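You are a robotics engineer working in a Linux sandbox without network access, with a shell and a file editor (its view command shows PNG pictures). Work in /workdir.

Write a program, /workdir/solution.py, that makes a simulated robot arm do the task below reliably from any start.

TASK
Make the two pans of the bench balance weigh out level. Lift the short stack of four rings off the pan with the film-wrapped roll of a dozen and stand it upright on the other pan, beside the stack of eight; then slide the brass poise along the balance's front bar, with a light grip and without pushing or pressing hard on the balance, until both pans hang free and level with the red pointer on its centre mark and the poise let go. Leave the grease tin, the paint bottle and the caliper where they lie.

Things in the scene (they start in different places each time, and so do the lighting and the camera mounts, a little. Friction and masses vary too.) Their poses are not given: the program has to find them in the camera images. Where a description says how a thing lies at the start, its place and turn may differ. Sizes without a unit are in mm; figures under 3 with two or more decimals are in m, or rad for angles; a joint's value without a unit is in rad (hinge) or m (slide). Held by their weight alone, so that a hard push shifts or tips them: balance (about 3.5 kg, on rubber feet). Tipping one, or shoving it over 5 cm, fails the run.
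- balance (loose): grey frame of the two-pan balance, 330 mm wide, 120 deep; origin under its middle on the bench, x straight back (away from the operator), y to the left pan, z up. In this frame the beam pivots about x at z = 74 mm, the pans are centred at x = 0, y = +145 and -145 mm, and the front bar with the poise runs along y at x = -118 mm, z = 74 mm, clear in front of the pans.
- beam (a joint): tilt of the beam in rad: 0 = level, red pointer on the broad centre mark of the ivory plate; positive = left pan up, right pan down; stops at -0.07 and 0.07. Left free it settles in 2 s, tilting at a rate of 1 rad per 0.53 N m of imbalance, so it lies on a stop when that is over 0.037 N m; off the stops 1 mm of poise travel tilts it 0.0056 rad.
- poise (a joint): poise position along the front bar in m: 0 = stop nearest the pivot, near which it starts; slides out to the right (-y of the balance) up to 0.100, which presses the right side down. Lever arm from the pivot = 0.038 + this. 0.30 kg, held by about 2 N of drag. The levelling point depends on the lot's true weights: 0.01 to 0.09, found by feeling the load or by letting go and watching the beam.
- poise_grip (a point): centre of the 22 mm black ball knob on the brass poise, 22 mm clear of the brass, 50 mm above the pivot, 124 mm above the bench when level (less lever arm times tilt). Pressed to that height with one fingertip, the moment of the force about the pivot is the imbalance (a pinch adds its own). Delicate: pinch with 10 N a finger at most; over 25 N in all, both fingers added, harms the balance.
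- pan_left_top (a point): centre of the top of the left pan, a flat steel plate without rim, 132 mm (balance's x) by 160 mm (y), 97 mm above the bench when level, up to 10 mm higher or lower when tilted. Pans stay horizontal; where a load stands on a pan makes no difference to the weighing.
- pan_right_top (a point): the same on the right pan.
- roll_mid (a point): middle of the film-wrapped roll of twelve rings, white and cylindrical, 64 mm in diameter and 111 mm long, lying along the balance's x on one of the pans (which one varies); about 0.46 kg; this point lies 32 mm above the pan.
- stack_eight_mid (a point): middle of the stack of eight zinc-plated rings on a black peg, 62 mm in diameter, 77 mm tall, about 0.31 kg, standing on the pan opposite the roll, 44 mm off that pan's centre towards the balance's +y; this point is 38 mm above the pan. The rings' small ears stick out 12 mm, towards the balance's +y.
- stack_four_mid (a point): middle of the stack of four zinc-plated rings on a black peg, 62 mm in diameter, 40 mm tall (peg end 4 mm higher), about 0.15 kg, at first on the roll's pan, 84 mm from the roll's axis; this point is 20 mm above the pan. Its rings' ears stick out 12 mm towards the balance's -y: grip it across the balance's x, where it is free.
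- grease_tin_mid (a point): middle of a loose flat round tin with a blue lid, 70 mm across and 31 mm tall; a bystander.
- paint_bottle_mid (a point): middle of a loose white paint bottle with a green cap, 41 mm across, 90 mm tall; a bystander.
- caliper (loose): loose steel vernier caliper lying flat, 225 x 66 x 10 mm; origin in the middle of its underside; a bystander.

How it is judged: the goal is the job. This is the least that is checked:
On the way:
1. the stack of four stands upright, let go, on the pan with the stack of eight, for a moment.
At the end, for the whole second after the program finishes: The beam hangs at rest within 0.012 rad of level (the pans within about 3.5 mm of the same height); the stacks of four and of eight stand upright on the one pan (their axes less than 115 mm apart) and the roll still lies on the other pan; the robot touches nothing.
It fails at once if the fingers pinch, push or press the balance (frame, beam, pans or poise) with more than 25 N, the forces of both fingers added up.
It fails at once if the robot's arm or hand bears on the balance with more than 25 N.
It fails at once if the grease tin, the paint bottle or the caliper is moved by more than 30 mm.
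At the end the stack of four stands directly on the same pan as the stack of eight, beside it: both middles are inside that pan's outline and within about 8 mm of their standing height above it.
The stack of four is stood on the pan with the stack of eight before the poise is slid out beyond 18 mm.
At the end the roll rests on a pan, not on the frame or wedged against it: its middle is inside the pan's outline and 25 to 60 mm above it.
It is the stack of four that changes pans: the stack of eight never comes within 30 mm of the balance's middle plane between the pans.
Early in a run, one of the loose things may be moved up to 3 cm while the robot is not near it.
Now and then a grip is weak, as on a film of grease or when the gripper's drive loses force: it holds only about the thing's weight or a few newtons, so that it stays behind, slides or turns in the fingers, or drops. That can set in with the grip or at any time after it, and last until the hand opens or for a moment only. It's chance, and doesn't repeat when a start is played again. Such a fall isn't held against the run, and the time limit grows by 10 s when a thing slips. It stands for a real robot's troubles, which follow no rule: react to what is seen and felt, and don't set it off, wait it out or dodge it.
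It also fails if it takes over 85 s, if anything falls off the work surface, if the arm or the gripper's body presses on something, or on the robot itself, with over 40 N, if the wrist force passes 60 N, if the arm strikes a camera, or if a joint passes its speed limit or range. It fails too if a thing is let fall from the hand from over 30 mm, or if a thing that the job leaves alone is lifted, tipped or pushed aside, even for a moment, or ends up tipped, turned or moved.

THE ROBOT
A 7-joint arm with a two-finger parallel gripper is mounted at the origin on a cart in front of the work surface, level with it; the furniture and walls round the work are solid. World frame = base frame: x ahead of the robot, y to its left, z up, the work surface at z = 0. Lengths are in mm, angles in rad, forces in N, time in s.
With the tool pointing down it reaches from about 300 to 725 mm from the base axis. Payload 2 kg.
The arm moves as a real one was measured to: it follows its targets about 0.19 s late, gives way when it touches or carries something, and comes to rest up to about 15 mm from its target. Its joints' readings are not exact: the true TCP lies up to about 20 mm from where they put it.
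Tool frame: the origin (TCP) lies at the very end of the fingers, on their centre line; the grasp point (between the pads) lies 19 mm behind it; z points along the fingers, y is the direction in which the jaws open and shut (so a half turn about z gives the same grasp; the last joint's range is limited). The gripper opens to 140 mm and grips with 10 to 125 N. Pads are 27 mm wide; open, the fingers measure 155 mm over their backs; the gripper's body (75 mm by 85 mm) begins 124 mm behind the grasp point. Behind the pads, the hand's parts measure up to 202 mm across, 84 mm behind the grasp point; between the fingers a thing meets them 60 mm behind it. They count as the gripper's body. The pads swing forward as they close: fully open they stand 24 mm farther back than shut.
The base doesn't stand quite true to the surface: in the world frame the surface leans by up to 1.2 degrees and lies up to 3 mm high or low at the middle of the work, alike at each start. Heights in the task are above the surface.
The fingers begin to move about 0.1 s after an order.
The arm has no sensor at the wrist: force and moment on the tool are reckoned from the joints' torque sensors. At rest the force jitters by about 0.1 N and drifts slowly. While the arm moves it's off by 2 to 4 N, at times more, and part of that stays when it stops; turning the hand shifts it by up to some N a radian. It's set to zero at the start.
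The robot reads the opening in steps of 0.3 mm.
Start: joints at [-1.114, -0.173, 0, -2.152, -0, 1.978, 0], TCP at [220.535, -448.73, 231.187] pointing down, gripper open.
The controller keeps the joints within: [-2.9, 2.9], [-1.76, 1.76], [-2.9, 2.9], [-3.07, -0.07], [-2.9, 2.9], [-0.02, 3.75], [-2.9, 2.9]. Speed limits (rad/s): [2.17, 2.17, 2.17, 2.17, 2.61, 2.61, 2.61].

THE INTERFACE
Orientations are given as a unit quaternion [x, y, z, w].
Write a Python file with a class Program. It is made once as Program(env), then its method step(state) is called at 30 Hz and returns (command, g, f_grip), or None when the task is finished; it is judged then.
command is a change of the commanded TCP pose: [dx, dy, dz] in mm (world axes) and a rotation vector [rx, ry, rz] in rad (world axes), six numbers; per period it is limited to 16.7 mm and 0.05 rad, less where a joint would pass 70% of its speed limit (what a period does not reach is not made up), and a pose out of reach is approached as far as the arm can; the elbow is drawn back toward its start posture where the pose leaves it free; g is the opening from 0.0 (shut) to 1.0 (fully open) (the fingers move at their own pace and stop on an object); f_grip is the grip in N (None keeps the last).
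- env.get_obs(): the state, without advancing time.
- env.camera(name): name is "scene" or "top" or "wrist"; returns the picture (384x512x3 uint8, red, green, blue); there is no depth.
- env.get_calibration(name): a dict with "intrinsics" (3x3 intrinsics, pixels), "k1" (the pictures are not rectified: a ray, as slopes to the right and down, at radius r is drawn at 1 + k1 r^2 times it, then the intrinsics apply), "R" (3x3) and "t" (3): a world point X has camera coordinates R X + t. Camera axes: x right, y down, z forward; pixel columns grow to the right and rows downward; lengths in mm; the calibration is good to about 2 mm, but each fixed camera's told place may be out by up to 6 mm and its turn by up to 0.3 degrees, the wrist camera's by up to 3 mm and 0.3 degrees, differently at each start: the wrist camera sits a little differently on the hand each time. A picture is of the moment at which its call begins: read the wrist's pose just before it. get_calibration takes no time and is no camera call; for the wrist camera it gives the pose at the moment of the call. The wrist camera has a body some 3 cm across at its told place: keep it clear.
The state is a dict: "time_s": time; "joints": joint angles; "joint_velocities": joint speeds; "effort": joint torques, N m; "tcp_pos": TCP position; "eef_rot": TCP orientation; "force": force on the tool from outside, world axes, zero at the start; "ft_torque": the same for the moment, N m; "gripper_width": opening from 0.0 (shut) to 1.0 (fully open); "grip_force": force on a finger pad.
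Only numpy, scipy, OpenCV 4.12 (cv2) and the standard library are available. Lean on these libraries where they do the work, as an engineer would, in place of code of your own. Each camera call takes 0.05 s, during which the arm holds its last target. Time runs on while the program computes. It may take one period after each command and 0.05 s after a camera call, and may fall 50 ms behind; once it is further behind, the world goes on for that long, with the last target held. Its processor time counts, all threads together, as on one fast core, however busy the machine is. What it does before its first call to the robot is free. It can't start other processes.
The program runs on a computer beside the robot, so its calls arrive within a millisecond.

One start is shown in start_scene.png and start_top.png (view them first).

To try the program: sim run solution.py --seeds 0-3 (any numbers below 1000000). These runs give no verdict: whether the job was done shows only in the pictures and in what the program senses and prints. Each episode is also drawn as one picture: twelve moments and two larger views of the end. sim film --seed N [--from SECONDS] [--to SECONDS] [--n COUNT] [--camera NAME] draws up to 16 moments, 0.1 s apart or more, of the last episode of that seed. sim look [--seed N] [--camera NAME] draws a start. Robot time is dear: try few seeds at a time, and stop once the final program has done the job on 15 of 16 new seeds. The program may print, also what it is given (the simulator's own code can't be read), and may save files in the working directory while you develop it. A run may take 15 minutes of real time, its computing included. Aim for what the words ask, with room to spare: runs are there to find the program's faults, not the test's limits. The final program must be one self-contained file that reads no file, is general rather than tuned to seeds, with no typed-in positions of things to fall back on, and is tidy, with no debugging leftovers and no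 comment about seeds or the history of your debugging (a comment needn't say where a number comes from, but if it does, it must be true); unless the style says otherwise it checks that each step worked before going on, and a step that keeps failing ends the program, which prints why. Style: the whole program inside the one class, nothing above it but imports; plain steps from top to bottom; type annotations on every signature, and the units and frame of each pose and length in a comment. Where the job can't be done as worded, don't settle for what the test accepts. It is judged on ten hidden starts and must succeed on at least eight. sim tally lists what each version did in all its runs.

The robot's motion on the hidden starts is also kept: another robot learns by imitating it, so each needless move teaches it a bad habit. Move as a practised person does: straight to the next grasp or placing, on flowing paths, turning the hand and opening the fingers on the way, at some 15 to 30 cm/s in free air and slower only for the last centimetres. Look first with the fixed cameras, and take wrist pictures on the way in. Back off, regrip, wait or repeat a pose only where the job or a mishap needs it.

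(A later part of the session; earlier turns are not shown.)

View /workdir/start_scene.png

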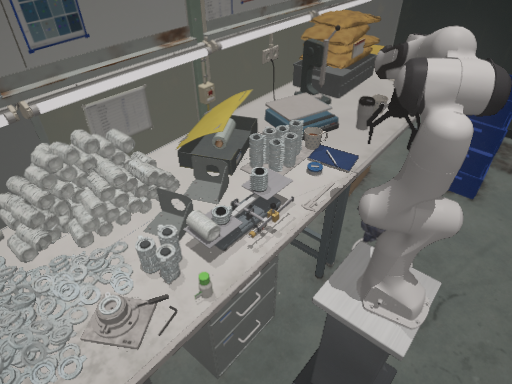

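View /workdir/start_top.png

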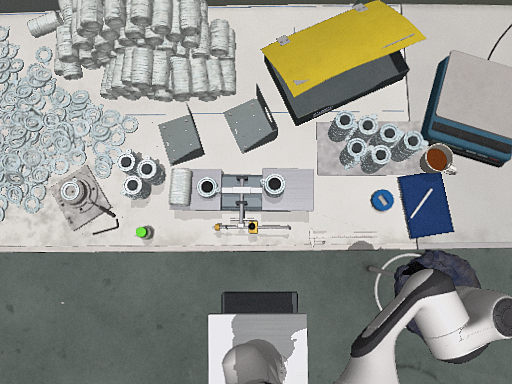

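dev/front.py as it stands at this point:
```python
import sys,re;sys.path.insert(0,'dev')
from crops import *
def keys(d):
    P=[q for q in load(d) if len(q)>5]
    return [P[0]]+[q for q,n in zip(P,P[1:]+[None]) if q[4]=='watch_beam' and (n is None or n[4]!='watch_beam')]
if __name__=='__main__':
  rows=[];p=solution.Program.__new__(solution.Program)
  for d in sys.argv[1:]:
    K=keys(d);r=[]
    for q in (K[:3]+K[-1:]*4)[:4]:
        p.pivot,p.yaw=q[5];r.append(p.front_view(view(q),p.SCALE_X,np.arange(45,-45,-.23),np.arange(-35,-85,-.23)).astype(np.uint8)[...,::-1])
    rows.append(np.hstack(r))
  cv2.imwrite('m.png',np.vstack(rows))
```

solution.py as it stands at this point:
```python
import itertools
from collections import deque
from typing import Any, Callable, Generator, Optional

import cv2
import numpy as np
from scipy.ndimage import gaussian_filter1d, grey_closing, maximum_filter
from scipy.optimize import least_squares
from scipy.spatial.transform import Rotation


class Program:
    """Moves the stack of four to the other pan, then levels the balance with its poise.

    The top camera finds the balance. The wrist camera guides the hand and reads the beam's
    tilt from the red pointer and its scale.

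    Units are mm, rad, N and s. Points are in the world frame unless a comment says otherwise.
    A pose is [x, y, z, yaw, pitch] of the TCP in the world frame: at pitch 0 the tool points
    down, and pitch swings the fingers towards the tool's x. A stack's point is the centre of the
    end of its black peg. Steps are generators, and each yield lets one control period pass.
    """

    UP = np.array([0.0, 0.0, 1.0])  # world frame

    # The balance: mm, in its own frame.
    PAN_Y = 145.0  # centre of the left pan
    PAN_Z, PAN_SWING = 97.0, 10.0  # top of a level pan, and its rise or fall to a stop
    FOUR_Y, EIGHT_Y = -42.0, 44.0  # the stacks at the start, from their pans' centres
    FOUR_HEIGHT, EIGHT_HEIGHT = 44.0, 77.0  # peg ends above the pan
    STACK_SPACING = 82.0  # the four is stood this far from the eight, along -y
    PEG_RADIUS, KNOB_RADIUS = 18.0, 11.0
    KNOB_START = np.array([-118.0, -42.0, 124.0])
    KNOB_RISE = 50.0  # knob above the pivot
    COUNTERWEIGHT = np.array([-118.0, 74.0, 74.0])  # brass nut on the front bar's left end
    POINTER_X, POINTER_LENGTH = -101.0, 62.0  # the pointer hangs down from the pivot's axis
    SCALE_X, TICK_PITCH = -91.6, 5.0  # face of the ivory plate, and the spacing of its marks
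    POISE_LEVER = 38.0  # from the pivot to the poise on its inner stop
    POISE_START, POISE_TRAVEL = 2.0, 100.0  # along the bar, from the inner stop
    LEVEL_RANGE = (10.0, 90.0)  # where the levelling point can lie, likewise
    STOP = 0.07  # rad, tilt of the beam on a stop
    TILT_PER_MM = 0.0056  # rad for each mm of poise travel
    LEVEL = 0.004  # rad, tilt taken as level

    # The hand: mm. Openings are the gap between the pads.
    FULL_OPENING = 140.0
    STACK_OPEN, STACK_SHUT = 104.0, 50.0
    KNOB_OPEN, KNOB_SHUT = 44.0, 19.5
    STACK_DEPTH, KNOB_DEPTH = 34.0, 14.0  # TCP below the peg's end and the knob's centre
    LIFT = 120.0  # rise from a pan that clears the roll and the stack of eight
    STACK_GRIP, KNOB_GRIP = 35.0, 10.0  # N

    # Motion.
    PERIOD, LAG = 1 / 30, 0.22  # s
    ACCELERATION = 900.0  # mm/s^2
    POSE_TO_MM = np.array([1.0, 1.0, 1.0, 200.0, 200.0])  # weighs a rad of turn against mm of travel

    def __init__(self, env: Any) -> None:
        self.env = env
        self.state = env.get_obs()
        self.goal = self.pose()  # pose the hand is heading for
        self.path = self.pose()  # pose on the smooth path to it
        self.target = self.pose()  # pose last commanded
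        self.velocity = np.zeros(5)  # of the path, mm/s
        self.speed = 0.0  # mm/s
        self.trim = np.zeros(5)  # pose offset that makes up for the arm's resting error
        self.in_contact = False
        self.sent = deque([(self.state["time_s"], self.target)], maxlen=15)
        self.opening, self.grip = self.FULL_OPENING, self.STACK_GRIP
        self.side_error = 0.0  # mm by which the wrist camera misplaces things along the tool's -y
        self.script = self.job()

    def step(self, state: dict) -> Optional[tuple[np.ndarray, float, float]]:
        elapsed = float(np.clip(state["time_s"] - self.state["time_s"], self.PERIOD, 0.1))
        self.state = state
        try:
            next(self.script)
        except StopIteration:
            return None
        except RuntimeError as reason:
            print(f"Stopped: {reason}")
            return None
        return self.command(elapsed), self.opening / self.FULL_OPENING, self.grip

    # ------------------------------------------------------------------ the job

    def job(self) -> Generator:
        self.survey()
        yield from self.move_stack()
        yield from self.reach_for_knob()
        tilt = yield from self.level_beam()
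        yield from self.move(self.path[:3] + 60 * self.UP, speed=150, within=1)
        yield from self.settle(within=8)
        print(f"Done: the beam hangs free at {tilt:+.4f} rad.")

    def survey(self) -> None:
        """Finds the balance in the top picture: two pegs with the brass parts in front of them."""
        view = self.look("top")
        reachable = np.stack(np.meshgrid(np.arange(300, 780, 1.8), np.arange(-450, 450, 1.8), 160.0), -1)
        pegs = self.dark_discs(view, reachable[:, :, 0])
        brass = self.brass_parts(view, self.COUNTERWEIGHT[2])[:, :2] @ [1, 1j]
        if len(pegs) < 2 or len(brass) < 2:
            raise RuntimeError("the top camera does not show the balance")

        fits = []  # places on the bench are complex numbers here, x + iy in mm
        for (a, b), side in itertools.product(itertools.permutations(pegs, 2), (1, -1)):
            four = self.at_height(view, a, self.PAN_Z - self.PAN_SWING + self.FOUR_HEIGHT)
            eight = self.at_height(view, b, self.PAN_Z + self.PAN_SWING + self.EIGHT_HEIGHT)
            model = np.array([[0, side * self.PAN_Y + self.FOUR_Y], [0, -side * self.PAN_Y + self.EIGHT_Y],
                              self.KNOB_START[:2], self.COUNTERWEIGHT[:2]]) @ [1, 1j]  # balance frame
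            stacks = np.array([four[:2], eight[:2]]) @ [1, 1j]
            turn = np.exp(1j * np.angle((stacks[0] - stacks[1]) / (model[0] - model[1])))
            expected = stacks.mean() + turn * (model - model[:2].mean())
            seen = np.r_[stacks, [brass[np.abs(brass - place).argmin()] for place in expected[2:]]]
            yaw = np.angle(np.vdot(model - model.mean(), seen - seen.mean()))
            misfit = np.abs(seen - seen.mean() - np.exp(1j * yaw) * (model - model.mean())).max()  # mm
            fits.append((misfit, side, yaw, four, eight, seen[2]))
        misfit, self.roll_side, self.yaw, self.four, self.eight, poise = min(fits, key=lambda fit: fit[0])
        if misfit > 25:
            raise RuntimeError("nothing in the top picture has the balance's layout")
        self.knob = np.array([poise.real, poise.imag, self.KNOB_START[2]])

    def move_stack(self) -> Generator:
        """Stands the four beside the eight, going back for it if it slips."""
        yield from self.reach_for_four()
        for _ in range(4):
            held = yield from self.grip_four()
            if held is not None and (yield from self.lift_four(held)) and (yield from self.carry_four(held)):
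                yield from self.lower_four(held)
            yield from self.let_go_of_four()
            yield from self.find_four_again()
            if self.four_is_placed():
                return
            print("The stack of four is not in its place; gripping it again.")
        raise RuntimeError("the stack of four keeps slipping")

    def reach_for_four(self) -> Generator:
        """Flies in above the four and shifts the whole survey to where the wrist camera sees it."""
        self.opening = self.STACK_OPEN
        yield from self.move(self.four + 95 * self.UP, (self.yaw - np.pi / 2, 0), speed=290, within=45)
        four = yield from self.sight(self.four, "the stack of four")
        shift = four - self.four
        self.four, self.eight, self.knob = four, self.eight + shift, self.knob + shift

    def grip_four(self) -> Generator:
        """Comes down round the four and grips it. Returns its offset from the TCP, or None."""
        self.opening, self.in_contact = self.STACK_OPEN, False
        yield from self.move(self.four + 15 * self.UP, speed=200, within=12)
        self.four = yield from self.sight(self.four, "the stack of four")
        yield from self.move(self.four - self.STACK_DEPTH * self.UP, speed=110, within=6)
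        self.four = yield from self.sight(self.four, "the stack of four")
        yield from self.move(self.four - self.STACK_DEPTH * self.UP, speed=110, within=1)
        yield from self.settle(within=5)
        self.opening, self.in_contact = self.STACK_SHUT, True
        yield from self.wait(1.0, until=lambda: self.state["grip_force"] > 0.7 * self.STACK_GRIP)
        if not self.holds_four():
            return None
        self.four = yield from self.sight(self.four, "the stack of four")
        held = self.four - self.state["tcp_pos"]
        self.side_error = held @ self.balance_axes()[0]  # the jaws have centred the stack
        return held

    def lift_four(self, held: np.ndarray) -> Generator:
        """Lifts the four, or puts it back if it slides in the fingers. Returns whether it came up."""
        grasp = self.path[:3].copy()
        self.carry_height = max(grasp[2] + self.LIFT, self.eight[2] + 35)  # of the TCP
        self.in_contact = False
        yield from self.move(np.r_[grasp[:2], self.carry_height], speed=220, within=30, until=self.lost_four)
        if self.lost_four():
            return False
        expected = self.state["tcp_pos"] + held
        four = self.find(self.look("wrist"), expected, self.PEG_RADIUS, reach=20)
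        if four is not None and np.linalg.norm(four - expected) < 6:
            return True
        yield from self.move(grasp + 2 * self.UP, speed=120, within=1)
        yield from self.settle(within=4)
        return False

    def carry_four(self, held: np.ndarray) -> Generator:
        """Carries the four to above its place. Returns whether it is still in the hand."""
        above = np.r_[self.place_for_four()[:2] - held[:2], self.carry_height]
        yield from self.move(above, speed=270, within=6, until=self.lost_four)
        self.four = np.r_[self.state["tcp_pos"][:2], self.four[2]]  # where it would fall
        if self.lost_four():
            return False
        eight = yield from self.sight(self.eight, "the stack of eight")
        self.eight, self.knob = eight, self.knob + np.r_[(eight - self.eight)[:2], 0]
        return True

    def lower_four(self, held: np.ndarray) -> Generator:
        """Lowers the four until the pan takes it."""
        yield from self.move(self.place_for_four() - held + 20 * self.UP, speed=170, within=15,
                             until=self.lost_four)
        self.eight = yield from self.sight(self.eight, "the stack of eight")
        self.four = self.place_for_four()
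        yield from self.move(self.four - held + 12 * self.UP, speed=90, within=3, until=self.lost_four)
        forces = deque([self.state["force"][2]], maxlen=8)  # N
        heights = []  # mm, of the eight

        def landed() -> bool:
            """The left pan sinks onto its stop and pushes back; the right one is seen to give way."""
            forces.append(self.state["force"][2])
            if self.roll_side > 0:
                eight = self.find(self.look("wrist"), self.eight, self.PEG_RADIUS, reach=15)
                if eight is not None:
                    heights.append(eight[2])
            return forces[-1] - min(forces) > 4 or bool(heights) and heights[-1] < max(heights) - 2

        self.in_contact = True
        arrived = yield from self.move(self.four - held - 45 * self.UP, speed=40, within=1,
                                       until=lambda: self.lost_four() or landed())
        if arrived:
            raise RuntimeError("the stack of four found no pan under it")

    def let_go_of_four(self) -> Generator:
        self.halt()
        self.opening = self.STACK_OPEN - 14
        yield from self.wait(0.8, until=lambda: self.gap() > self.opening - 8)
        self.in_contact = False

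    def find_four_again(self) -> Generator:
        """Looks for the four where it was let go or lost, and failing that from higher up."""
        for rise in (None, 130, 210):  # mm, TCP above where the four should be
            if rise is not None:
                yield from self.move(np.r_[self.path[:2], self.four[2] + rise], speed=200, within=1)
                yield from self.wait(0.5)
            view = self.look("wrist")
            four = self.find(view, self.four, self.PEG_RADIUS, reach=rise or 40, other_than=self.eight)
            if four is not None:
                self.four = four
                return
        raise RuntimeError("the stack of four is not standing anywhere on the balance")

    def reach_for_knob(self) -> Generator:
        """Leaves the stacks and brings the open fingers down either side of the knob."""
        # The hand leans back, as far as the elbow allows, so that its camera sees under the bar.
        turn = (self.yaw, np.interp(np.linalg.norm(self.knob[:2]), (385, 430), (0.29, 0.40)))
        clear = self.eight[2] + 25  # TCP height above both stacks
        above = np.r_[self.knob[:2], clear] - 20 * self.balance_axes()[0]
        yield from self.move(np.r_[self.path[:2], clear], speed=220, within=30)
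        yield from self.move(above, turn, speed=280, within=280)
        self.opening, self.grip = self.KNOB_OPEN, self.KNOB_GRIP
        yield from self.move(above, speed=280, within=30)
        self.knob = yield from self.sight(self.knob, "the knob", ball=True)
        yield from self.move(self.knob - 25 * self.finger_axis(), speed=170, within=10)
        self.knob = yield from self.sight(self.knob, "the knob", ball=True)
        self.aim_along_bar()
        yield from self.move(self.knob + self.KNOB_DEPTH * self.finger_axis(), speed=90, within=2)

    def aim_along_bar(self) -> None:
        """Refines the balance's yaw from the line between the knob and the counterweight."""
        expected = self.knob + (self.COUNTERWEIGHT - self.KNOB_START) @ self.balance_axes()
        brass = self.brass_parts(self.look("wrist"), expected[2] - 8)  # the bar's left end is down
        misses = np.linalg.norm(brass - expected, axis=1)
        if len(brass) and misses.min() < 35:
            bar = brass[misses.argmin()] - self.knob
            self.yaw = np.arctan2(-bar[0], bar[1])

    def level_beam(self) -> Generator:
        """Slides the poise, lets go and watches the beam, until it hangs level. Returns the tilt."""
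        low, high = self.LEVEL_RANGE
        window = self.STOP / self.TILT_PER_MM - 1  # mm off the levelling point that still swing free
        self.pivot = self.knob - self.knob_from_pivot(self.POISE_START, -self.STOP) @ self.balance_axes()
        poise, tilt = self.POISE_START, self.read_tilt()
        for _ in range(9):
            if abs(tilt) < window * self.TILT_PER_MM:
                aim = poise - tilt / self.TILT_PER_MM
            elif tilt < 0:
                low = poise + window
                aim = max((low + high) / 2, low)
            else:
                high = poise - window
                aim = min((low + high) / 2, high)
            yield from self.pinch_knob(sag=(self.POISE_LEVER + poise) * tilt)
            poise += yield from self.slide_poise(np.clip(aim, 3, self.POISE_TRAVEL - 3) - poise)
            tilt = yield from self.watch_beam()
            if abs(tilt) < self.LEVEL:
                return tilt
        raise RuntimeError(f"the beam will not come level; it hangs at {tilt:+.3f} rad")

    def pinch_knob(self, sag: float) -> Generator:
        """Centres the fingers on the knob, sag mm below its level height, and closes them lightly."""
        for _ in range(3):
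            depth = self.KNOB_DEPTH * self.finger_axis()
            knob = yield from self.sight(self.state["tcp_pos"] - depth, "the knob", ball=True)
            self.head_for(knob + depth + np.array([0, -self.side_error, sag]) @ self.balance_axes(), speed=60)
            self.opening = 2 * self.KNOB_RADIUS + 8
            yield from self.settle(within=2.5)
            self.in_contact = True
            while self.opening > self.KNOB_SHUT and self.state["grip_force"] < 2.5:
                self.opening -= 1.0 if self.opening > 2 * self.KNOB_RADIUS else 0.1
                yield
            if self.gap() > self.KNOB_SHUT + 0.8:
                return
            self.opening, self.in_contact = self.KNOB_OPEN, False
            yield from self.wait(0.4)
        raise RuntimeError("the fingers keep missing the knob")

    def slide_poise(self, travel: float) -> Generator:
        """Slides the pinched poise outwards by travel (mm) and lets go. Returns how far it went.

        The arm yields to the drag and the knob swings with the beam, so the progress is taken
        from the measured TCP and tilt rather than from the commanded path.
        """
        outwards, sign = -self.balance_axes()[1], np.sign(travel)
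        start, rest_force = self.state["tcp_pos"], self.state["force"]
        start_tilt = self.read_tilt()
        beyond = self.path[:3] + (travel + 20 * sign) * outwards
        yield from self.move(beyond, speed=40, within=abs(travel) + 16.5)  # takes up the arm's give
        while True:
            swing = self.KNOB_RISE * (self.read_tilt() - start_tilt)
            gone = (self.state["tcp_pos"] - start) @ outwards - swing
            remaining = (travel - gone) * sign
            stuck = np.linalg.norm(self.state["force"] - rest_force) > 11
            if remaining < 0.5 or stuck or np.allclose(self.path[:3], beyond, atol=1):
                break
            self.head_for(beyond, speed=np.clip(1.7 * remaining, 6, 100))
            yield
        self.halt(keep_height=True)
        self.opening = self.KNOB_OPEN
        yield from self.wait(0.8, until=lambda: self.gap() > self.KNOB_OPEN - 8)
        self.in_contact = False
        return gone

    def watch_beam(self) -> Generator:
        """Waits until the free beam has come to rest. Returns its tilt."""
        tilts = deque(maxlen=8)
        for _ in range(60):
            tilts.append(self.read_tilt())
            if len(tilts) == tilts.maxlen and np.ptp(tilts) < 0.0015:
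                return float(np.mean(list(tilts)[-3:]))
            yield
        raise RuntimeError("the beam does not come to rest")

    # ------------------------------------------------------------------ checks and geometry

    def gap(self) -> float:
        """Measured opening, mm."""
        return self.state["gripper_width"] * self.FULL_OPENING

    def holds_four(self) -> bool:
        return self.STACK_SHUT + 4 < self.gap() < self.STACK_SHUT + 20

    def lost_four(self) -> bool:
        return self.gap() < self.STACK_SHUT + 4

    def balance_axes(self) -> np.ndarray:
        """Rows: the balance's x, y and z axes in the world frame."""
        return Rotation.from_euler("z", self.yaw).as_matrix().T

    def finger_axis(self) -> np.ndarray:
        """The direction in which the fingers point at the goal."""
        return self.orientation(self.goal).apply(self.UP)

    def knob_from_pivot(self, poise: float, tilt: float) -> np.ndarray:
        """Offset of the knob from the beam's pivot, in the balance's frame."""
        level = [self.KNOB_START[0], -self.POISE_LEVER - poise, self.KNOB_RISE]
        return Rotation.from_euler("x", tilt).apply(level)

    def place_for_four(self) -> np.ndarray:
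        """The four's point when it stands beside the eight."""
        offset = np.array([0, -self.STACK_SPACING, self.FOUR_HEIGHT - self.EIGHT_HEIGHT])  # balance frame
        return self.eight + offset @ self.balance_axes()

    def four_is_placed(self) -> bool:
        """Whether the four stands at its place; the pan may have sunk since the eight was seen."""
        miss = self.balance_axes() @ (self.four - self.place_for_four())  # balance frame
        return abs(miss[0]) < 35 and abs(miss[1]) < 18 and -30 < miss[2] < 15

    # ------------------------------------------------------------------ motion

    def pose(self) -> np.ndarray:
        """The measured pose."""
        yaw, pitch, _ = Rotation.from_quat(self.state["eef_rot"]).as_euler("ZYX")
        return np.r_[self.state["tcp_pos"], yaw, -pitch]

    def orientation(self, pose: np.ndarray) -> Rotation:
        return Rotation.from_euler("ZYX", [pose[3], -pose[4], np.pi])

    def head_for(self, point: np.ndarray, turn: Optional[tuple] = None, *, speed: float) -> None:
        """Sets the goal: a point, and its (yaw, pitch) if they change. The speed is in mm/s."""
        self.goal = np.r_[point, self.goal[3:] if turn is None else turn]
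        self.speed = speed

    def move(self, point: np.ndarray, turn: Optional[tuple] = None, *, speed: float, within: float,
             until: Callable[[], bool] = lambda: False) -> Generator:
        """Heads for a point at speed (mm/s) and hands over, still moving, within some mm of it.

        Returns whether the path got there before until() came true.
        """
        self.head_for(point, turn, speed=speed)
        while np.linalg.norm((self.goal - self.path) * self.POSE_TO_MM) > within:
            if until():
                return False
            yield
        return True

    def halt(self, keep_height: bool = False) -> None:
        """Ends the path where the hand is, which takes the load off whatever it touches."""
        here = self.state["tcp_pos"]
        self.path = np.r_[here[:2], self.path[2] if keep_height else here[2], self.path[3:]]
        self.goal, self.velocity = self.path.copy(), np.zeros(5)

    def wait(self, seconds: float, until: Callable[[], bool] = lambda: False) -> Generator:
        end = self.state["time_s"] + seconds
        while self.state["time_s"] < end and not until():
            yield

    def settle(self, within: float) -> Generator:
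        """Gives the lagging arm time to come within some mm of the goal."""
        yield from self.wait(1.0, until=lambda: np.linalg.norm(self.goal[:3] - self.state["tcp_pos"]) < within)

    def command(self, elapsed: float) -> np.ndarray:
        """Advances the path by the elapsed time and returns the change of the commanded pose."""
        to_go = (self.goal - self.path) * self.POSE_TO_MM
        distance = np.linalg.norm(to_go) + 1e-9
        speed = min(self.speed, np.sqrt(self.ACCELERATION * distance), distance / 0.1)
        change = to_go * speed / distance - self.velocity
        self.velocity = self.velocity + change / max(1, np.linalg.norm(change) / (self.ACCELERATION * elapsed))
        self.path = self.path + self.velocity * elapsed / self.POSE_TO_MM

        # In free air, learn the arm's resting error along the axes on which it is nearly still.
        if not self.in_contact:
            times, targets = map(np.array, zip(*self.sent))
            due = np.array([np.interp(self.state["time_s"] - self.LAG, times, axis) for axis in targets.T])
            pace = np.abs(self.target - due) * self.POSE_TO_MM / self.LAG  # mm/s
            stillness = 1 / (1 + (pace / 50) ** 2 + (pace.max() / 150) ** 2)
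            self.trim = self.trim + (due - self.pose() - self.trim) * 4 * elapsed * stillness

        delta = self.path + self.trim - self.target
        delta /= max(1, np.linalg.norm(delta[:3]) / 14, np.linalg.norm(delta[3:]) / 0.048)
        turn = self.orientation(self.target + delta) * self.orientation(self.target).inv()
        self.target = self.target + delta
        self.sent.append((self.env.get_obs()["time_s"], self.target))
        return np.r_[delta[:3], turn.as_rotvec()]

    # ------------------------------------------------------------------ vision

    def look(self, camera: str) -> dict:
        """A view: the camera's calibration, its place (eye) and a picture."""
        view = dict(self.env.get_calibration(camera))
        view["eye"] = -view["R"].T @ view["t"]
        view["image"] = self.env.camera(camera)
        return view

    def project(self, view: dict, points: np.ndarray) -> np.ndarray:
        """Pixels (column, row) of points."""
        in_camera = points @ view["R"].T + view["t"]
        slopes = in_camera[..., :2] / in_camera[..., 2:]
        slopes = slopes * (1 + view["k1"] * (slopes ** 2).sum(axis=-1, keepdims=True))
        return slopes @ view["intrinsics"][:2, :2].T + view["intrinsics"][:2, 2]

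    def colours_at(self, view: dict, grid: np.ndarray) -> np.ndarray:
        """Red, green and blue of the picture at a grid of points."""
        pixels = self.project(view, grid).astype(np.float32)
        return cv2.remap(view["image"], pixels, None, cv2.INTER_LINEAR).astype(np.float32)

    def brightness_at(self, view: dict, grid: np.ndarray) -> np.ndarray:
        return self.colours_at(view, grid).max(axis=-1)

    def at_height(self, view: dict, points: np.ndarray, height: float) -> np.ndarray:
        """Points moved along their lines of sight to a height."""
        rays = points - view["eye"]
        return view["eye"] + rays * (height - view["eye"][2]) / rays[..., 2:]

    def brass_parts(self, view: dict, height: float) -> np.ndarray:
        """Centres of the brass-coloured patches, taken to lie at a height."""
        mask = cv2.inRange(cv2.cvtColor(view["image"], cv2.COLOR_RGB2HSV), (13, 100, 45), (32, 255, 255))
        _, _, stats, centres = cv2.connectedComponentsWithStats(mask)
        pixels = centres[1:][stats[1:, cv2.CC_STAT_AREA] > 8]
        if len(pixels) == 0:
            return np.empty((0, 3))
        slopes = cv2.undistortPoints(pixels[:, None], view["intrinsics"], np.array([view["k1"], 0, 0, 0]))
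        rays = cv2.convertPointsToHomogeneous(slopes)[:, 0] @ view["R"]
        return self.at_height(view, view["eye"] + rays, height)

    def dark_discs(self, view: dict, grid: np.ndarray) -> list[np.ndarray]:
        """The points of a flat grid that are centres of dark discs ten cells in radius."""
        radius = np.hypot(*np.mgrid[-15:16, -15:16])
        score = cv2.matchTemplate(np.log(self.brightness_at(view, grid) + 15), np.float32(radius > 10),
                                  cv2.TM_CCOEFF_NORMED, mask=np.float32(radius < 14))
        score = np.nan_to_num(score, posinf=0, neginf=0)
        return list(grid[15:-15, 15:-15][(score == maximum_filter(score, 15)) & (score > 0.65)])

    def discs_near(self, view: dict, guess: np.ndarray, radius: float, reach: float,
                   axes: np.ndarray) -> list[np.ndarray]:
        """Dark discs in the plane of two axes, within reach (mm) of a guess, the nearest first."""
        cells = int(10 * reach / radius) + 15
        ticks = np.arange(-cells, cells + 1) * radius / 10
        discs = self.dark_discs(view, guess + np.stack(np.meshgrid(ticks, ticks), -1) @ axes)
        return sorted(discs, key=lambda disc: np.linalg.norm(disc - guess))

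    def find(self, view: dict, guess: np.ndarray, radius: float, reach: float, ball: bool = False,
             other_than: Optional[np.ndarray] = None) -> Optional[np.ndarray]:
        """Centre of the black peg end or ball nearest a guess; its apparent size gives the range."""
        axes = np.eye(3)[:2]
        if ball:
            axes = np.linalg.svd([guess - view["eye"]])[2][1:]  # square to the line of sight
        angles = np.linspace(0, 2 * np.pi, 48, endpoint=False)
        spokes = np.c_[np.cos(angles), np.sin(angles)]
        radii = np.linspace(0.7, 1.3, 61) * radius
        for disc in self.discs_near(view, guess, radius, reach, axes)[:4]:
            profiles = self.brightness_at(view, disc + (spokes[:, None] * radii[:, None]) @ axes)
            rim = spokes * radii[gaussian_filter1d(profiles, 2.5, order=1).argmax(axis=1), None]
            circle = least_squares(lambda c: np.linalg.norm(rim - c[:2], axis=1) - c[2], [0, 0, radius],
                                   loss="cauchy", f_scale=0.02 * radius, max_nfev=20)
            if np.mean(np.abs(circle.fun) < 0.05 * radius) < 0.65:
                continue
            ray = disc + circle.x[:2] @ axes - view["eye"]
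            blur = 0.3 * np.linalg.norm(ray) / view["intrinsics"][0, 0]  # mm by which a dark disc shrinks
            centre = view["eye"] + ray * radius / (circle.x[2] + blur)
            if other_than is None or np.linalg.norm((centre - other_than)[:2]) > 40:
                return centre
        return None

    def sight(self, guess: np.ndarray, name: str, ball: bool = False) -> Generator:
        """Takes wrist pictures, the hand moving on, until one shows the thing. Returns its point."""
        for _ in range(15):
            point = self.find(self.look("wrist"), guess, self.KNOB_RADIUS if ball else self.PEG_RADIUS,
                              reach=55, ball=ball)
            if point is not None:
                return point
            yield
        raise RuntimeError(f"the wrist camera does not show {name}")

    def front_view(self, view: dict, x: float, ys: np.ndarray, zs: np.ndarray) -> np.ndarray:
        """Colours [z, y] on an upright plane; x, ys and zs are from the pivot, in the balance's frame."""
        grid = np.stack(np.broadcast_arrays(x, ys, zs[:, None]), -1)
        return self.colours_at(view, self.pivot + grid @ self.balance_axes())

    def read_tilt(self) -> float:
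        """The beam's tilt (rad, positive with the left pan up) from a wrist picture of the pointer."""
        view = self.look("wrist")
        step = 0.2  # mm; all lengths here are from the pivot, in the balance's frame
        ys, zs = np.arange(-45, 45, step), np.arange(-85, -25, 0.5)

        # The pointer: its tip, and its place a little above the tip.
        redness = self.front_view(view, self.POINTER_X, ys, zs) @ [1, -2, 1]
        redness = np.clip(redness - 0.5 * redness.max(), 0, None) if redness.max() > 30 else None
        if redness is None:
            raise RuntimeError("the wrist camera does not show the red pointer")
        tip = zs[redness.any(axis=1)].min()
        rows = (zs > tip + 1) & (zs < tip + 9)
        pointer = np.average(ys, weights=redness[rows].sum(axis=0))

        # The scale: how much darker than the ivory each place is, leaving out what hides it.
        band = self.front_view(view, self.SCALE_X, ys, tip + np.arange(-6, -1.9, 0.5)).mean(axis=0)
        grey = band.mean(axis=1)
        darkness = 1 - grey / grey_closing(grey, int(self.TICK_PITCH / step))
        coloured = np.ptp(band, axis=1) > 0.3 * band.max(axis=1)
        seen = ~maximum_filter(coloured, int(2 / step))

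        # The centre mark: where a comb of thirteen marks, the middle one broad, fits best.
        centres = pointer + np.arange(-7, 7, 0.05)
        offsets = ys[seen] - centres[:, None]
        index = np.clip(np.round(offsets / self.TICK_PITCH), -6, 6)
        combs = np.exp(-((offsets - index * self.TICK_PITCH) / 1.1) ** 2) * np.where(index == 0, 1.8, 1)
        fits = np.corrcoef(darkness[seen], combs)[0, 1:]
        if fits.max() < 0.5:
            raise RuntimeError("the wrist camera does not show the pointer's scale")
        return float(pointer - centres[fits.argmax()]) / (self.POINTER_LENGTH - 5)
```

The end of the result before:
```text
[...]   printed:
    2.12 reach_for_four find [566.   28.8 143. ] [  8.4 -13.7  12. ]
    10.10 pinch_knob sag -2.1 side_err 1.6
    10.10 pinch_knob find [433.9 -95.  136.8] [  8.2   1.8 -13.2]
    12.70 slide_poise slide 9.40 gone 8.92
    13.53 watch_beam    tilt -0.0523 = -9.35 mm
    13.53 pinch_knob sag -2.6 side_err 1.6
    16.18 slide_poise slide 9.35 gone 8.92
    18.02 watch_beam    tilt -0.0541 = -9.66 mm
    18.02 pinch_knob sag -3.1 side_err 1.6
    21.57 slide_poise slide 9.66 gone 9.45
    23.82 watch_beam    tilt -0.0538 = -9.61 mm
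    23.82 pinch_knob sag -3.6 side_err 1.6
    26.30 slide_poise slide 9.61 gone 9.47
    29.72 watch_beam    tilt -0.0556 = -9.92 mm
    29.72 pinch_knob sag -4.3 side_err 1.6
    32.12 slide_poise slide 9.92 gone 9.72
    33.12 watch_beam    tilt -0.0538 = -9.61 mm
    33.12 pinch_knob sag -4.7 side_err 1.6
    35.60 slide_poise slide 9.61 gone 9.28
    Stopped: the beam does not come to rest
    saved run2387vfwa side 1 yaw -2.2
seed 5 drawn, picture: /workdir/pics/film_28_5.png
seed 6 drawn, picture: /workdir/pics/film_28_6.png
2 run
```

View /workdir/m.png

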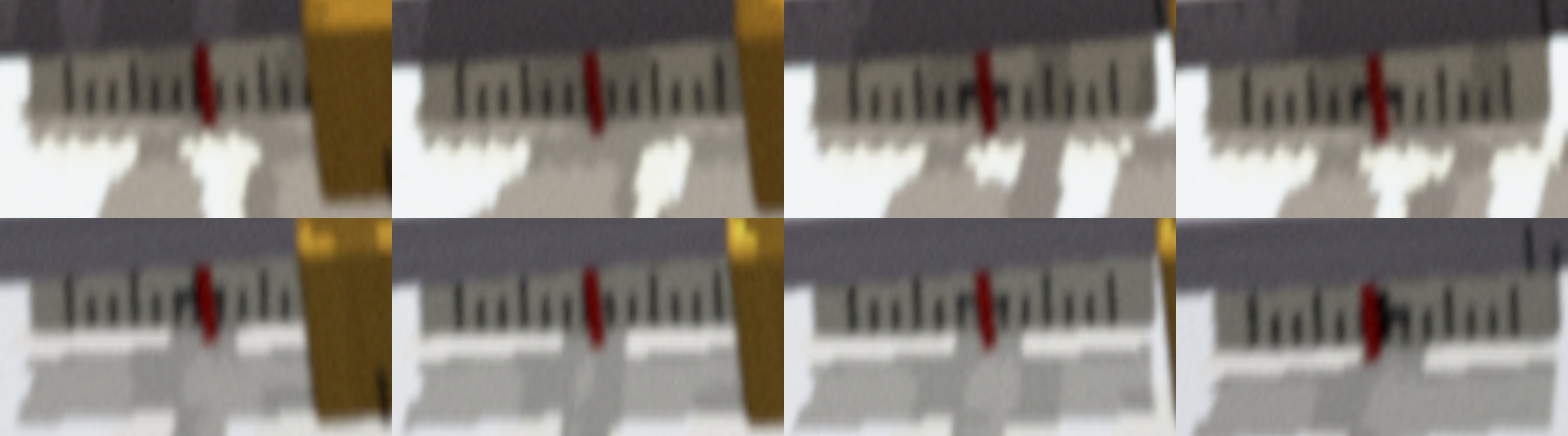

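```bash
cd /workdir; cat > dev/cal.py <<'E'
import sys;sys.path.insert(0,'dev')
from front import *
from scipy.ndimage import grey_closing,maximum_filter
p=solution.Program.__new__(solution.Program)
def read(q,px=-100.,sx=-92.,lo=-5,hi=0):
    p.pivot,p.yaw=q[5];v=view(q);step=.2
    ys,zs=np.arange(-45,45,step),np.arange(-85,-25,.25)
    red=p.front_view(v,px,ys,zs)@[1,-2,1];red=np.clip(red-.4*red.max(),0,None)
    w=red.sum(1);rows=w>.5*w.max();tip=zs[rows].min()
    line=np.polyfit(zs[rows]-tip,(red@ys)[rows]/w[rows],1,w=w[rows])
    pointer=np.polyval(line,(lo+hi)/2)
    band=p.front_view(v,sx,ys,tip+np.arange(lo,hi+.1,.5)).mean(0);grey=band.mean(1)
    dark=1-grey/grey_closing(grey,25);seen=~maximum_filter(np.ptp(band,axis=1)>.3*band.max(1),10)
    c=pointer+np.arange(-7,7,.04);off=ys[seen]-c[:,None];i=np.clip(np.round(off/5),-6,6)
    combs=np.exp(-((off-i*5)/1.1)**2)*np.where(i==0,1.8,1)
    f=np.corrcoef(dark[seen],combs)[0,1:];e=p.balance_axes()@(v['eye']-p.pivot)
    return pointer-c[f.argmax()],e[1]/(e[0]-px),line[0],tip,np.ptp(zs[rows]),f.max(),f[abs(c-c[f.argmax()])>2].max(),c[f.argmax()]
if __name__=='__main__':
  np.set_printoptions(precision=3,suppress=True,linewidth=170)
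  for d in sys.argv[1:]:
    P=[q for q in load(d) if len(q)>5]
    import itertools
    for k,g in itertools.groupby(P,lambda q:q[4]):
        g=list(g)
        if k=='slide_poise':continue
        g=g[len(g)//2:][-14:];r=np.array([read(q) for q in g]);print(d,len(g),r.mean(0),'sd',r.std(0)[[0,2,3]])
  log,pics=pickle.load(open('data/p1.pkl','rb'));w=[q for q in pics if q[0]=='wrist']
  for i in (7,8):
    p.yaw=np.radians(22.5);k=p.find(view(w[i]),np.array([476,-37,128.]),11,30,True);print(np.array(read(w[i]+('',(k-p.knob_from_pivot(2,.07)@p.balance_axes(),p.yaw)),lo=-8,hi=-4)))
E
python3 dev/cal.py runr39py7ne run2387vfwa
```

```text
runr39py7ne 1 [ -3.6     0.129   0.135 -49.5    13.5     0.775   0.517  -0.607] sd [0. 0. 0.]
runr39py7ne 14 [ -3.394   0.203   0.113 -50.536  14.071   0.782   0.574  -0.476] sd [0.056 0.004 0.247]
runr39py7ne 12 [ -3.347   0.236   0.113 -51.104  14.771   0.667   0.43   -0.846] sd [0.05  0.005 0.216]
runr39py7ne 14 [ -3.557   0.29    0.127 -51.893  13.339   0.72    0.439  -1.176] sd [0.14  0.011 0.573]
run2387vfwa 1 [ -3.64    0.136   0.126 -48.25   12.25    0.652   0.469  -0.743] sd [0. 0. 0.]
run2387vfwa 6 [ -3.487   0.195   0.11  -49.5    13.042   0.785   0.602  -0.16 ] sd [0.043 0.005 0.204]
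run2387vfwa 12 [ -3.52    0.246   0.111 -50.042  13.292   0.806   0.558  -0.525] sd [0.046 0.004 0.286]
run2387vfwa 14 [ -3.514   0.289   0.119 -50.268  13.357   0.786   0.537  -0.916] sd [0.037 0.006 0.24 ]
run2387vfwa 14 [ -3.5     0.356   0.124 -51.25   13.911   0.791   0.55   -1.729] sd [0.074 0.005 0.366]
run2387vfwa 7 [ -3.303   0.422   0.117 -52.143  13.679   0.793   0.543  -2.436] sd [0.047 0.007 0.262]
run2387vfwa 14 [ -1.44    0.462   0.089 -52.196  12.518   0.747   0.556  -2.748] sd [0.091 0.008 0.392]
[  4.52    0.156  -0.032 -54.      9.      0.896   0.772  -3.494]
[  5.24    0.575  -0.063 -53.25    8.75    0.928   0.665  -4.757]
```

```bash
cd /workdir; cat dev/wrap.py > dev/calrun.py; cat >> dev/calrun.py <<'E'
class Program(Logged):
    def watch_beam(self):
        yield from self.wait(0.6)
        for _ in range(6):
            try:self.read_tilt()
            except RuntimeError:pass
            yield
    def slide_poise(self):
        self.look('wrist');self.pics[-1]+=((self.pivot,self.yaw),);yield
    def job(self):
        self.survey();self.eight[2]=200
        yield from self.reach_for_knob()
        self.pivot=self.knob-self.knob_from_pivot(2,-.07*self.roll_side)@self.balance_axes()
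        yield from self.watch_beam();yield from self.slide_poise()
        h=self.goal[:3].copy();o=-self.balance_axes()[1]
        yield from self.move(h+35*self.UP,speed=150,within=3)
        yield from self.move(h+35*self.UP+55*o,speed=150,within=3)
        for d in (55,90):
            yield from self.move(h+d*o,speed=150,within=1)
            yield from self.watch_beam();yield from self.slide_poise()
E
(sim run dev/calrun.py --seeds 22-23; sim run dev/calrun.py --seeds 25-26) | grep -E "saved|seed.*:|Stop" | tee /tmp/o; D=$(grep -oP 'saved \K\S+' /tmp/o); python3 dev/cal.py $D; python3 dev/front.py $D
```

View /workdir/m.png

```text
seed 22: ran (9.83 s)
    saved run6nfb3vyk side 1 yaw 33.4
seed 23: ran (9.6 s)
    saved runvp8u5hqa side -1 yaw 9.7
seed 22 drawn, picture: /workdir/pics/film_30_22.png
seed 23 drawn, picture: /workdir/pics/film_30_23.png
seed 25: ran (9.72 s)
    saved runa81d1a7g side -1 yaw 0.4
seed 26: ran (9.42 s)
    saved runlvtb6xun side 1 yaw 9.4
seed 25 drawn, picture: /workdir/pics/film_32_25.png
seed 26 drawn, picture: /workdir/pics/film_32_26.png
run6nfb3vyk 3 [ -3.213   0.164   0.111 -50.5    16.333   0.726   0.468  -4.202] sd [0.019 0.002 0.   ]
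run6nfb3vyk 3 [ -2.96    0.48    0.116 -54.     16.25    0.772   0.489  -4.428] sd [0.033 0.001 0.204]
run6nfb3vyk 3 [ -1.813   0.678   0.255 -36.833   9.583  -0.185  -0.195  21.055] sd [6.238 0.59  0.589]
runvp8u5hqa 3 [  3.827   0.287  -0.038 -55.75   15.25    0.694   0.481   4.232] sd [0.05  0.004 0.204]
runvp8u5hqa 3 [  3.827   0.611  -0.03  -59.583  15.917   0.566   0.284   4.881] sd [0.05  0.003 0.118]
runvp8u5hqa 3 [  2.867   0.806  -0.034 -61.667  16.667   0.481   0.382   6.994] sd [0.105 0.002 0.118]
runa81d1a7g 3 [  4.027   0.3    -0.033 -57.167  14.      0.637   0.417   5.337] sd [0.019 0.002 0.118]
runa81d1a7g 3 [  4.107   0.623  -0.033 -60.917  15.333   0.502   0.244   5.964] sd [0.082 0.001 0.118]
runa81d1a7g 3 [  3.107   0.81   -0.033 -62.75   15.833   0.405   0.321   8.037] sd [0.019 0.005 0.   ]
runlvtb6xun 3 [ -3.307   0.175   0.118 -48.167  14.167   0.779   0.536   1.19 ] sd [0.019 0.003 0.118]
runlvtb6xun 3 [ -2.84    0.497   0.11  -51.833  14.083   0.8     0.494   0.633] sd [0.065 0.005 0.118]
runlvtb6xun 3 [  0.813   0.697  -0.206 -34.      7.75   -0.012  -0.041  21.902] sd [3.189 0.933 1.472]
[  4.52    0.156  -0.032 -54.      9.      0.896   0.772  -3.494]
[  5.24    0.575  -0.063 -53.25    8.75    0.928   0.665  -4.757]
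```

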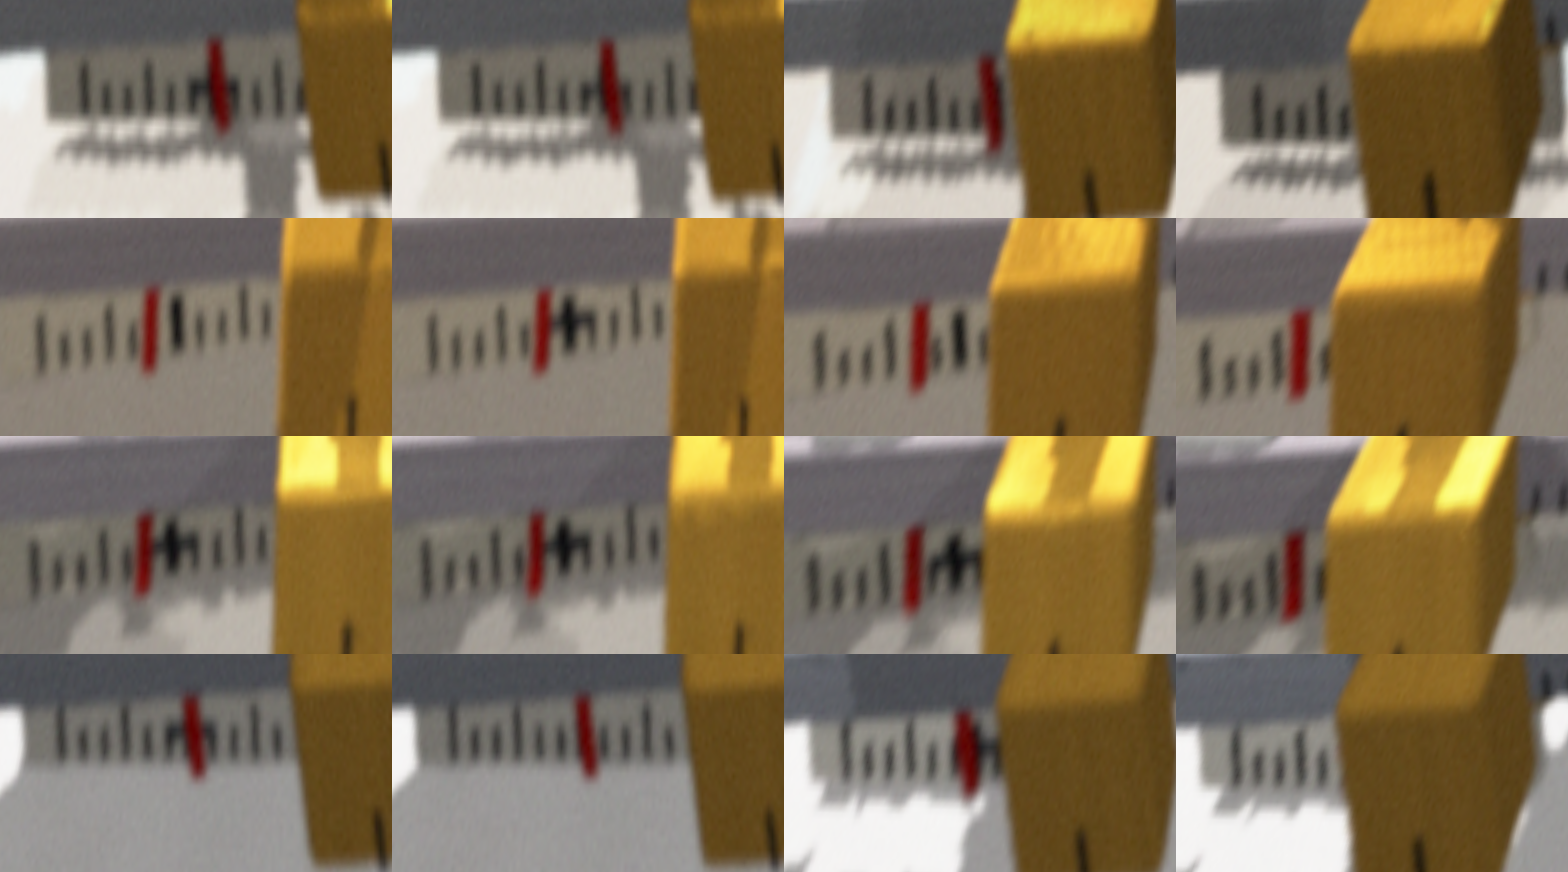

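```bash
cd /workdir; python3 - <<'E'
s=open('solution.py').read()
def rep(a,b):
    global s
    assert s.count(a)==1,a
    s=s.replace(a,b)
def cut(a,b,new=''):
    global s
    i=s.index(a);j=s.index(b,i) if b else len(s);s=s[:i]+new+s[j:]
rep("""        yield from self.reach_for_knob()
""","""        yield from self.reach_for_knob()
        self.locate_beam()
""")
rep("""        self.aim_along_bar()
        yield from self.move(self.knob + self.KNOB_DEPTH * self.finger_axis(), speed=90, within=2)
""","""        yield from self.move(self.knob + self.KNOB_DEPTH * self.finger_axis(), speed=90, within=2)
        yield from self.settle(within=9)
        self.knob = yield from self.sight(self.knob, "the knob", ball=True)
""")
cut("    def aim_along_bar","    def level_beam",'''    def locate_beam(self) -> None:
        """Places the pivot, and refines the yaw, from the knob, the pointer and the counterweight."""
        view = self.look("wrist")
        self.pivot = self.knob - self.knob_from_pivot(self.POISE_START, -self.STOP) @ self.balance_axes()
        _, _, lean = self.find_pointer(view)
        to_nut = Rotation.from_euler("x", lean).apply(self.COUNTERWEIGHT - self.KNOB_START)  # balance frame
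        expected = self.knob + to_nut @ self.balance_axes()
        brass = self.brass_parts(view, expected[2])
        misses = np.linalg.norm(brass - expected, axis=1)
        if not np.any(misses < 35):
            raise RuntimeError("the wrist camera does not show the bar's counterweight")
        bar = brass[misses.argmin()] - self.knob
        self.yaw = np.arctan2(-bar[0], bar[1])
        self.pivot = self.knob - self.knob_from_pivot(self.POISE_START, lean) @ self.balance_axes()

''')
rep("""        self.pivot = self.knob - self.knob_from_pivot(self.POISE_START, -self.STOP) @ self.balance_axes()
        poise, tilt""","        poise, tilt")
rep("""    POINTER_X, POINTER_LENGTH = -101.0, 62.0  # the pointer hangs down from the pivot's axis
    SCALE_X, TICK_PITCH = -91.6, 5.0  # face of the ivory plate, and the spacing of its marks
""","""    POINTER_X = -100.0  # the pointer hangs down from the pivot's axis
    SCALE_X, MARK_SPACING = -92.0, 5.0  # face of the ivory plate, and its marks along y
    SCALE_DROP = 53.0  # from the pivot down to where the scale is read, just under the pointer's tip
""")
cut("    def read_tilt",None,'''    def find_pointer(self, view: dict) -> tuple[float, float, float]:
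        """The tip's y and z (mm from the pivot, balance frame) and the tilt (rad) it appears to have."""
        ys, zs = np.arange(-25, 25, 0.2), np.arange(-80, -25, 0.25)
        redness = self.front_view(view, self.POINTER_X, ys, zs) @ [1, -2, 1]
        if redness.max() < 25:
            raise RuntimeError("the wrist camera does not show the red pointer")
        redness = np.clip(redness - 0.4 * redness.max(), 0, None)
        weights = redness.sum(axis=1)
        rows = weights > 0.5 * weights.max()
        tip_z = zs[rows].min()
        slope, tip_y = np.polyfit(zs[rows] - tip_z, (redness @ ys)[rows] / weights[rows], 1, w=weights[rows])
        return tip_y, tip_z, -slope

    def read_tilt(self) -> float:
        """The beam's tilt (rad, positive with the left pan up), read off the scale by the wrist camera."""
        view = self.look("wrist")
        tip_y, tip_z, lean = self.find_pointer(view)
        pointer = tip_y + 2.5 * lean  # y at the middle of the band read; mm from the pivot, balance frame

        # How much darker than the ivory the band is, leaving out the pointer and the poise.
        ys = pointer + np.arange(-40, 40, 0.2)
        band = self.front_view(view, self.SCALE_X, ys, tip_z + np.linspace(-5, 0, 11)).mean(axis=0)
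        grey = band.mean(axis=1) + 1
        darkness = 1 - grey / grey_closing(grey, 25)
        seen = ~maximum_filter(np.ptp(band, axis=1) > 0.3 * band.max(axis=1), 10)

        # The centre mark is where a comb of thirteen marks, the middle one broad, fits best.
        centres = pointer + np.arange(-6, 6, 0.04)
        offsets = ys[seen] - centres[:, None]
        mark = np.clip(np.round(offsets / self.MARK_SPACING), -6, 6)
        combs = np.exp(-((offsets - mark * self.MARK_SPACING) / 1.1) ** 2) * np.where(mark == 0, 1.8, 1)
        fits = np.corrcoef(darkness[seen], combs)[0, 1:]
        if not fits.max() > 0.35:
            raise RuntimeError("the wrist camera does not show the pointer's scale")
        return float(pointer - centres[fits.argmax()]) / self.SCALE_DROP
''')
open('solution.py','w').write(s)
E
cat > dev/cal2.py <<'E'
import sys,itertools;sys.path.insert(0,'dev')
from front import *
src=open('solution.py').read().replace("        if not fits.max() > 0.35","        self.q=(fits.max(),fits[abs(centres-centres[fits.argmax()])>2].max(),lean,tip_z)\n        if not fits.max() > 0.35")
ns={};exec(src,ns);p=ns['Program'].__new__(ns['Program'])
np.set_printoptions(precision=3,suppress=True,linewidth=170);rows=[]
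for d,sg,use in (('runr39py7ne',-1,4),('run2387vfwa',-1,6),('run6nfb3vyk',-1,2),('runlvtb6xun',-1,2),('runvp8u5hqa',1,2),('runa81d1a7g',1,2)):
    A=load(d);P=[q for q in A if len(q)>5]
    q=[q for q in A if q[4]=='pinch_knob'][0] if use>2 else P[0]
    p.pivot,p.yaw=P[0][5];y0=p.yaw
    p.knob=p.find(view(q),p.pivot+p.knob_from_pivot(2,0)@p.balance_axes(),11,30,True);p.look=lambda n:view(q);p.locate_beam();print(d,np.degrees([y0,p.yaw]))
    G=[list(g) for k,g in itertools.groupby(P,lambda q:q[4]) if k!='slide_poise'][:use]
    for g in G:
        r=[]
        for q in g[len(g)//2:][-14:]:
            p.look=lambda n:view(q);e=p.balance_axes()@(view(q)['eye']-p.pivot);r.append([p.read_tilt(),e[1]/(e[0]+100),*p.q])
        r=np.array(r);print('   ',r.mean(0),r.std(0)[0].round(4));rows.append((sg,*r.mean(0)[:2]))
r=np.array(rows);A=np.c_[r[:,0]*.07,r[:,2],np.ones(len(r))];y=r[:,1]*p.SCALE_DROP
for k in (2,3):
    x=np.linalg.lstsq(A[:,:k],y)[0];print('lever,extra gap,offset',x,(A[:,:k]@x-y)/53)
E
python3 dev/cal2.py
```

```text
runr39py7ne [17.72  15.162]
    [ -0.078   0.166   0.683   0.538  -0.137 -50.   ] 0.0
    [ -0.072   0.241   0.701   0.579  -0.114 -51.214] 0.0011
    [ -0.071   0.274   0.604   0.42   -0.114 -51.75 ] 0.0012
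    [ -0.074   0.329   0.637   0.46   -0.128 -52.518] 0.0029
run2387vfwa [-2.237 -3.935]
    [ -0.075   0.171   0.596   0.477  -0.127 -47.25 ] 0.0
    [ -0.072   0.231   0.73    0.605  -0.11  -48.333] 0.0008
    [ -0.073   0.282   0.76    0.551  -0.112 -48.875] 0.001
    [ -0.072   0.327   0.738   0.511  -0.12  -49.107] 0.0007
    [ -0.072   0.395   0.735   0.511  -0.126 -50.071] 0.0015
    [ -0.068   0.463   0.732   0.509  -0.118 -50.893] 0.0011
run6nfb3vyk [33.434 31.686]
    [ -0.07    0.193   0.655   0.388  -0.112 -53.583] 0.0004
    [ -0.071   0.511   0.571   0.309  -0.117 -57.   ] 0.0007
runlvtb6xun [9.372 7.587]
    [ -0.069   0.21    0.735   0.493  -0.119 -50.917] 0.0006
    [ -0.066   0.539   0.648   0.304  -0.111 -54.5  ] 0.0013
runvp8u5hqa [ 9.692 13.57 ]
    [  0.079   0.238   0.833   0.645   0.037 -51.333] 0.0009
    [  0.084   0.548   0.823   0.499   0.027 -55.   ] 0.0006
runa81d1a7g [0.368 4.495]
    [  0.081   0.251   0.835   0.649   0.031 -50.833] 0.0
    [  0.087   0.561   0.815   0.494   0.031 -54.417] 0.0004
lever,extra gap,offset [57.937  0.826] [ 0.005 -0.001 -0.001  0.003  0.002 -0.001  0.     0.001  0.001 -0.001 -0.004  0.003 -0.004 -0.002  0.001  0.001 -0.    -0.002]
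lever,extra gap,offset [57.911  0.848 -0.009] [ 0.004 -0.001 -0.001  0.003  0.002 -0.001  0.     0.001  0.002 -0.001 -0.004  0.003 -0.004 -0.002  0.001  0.001 -0.    -0.002]
```

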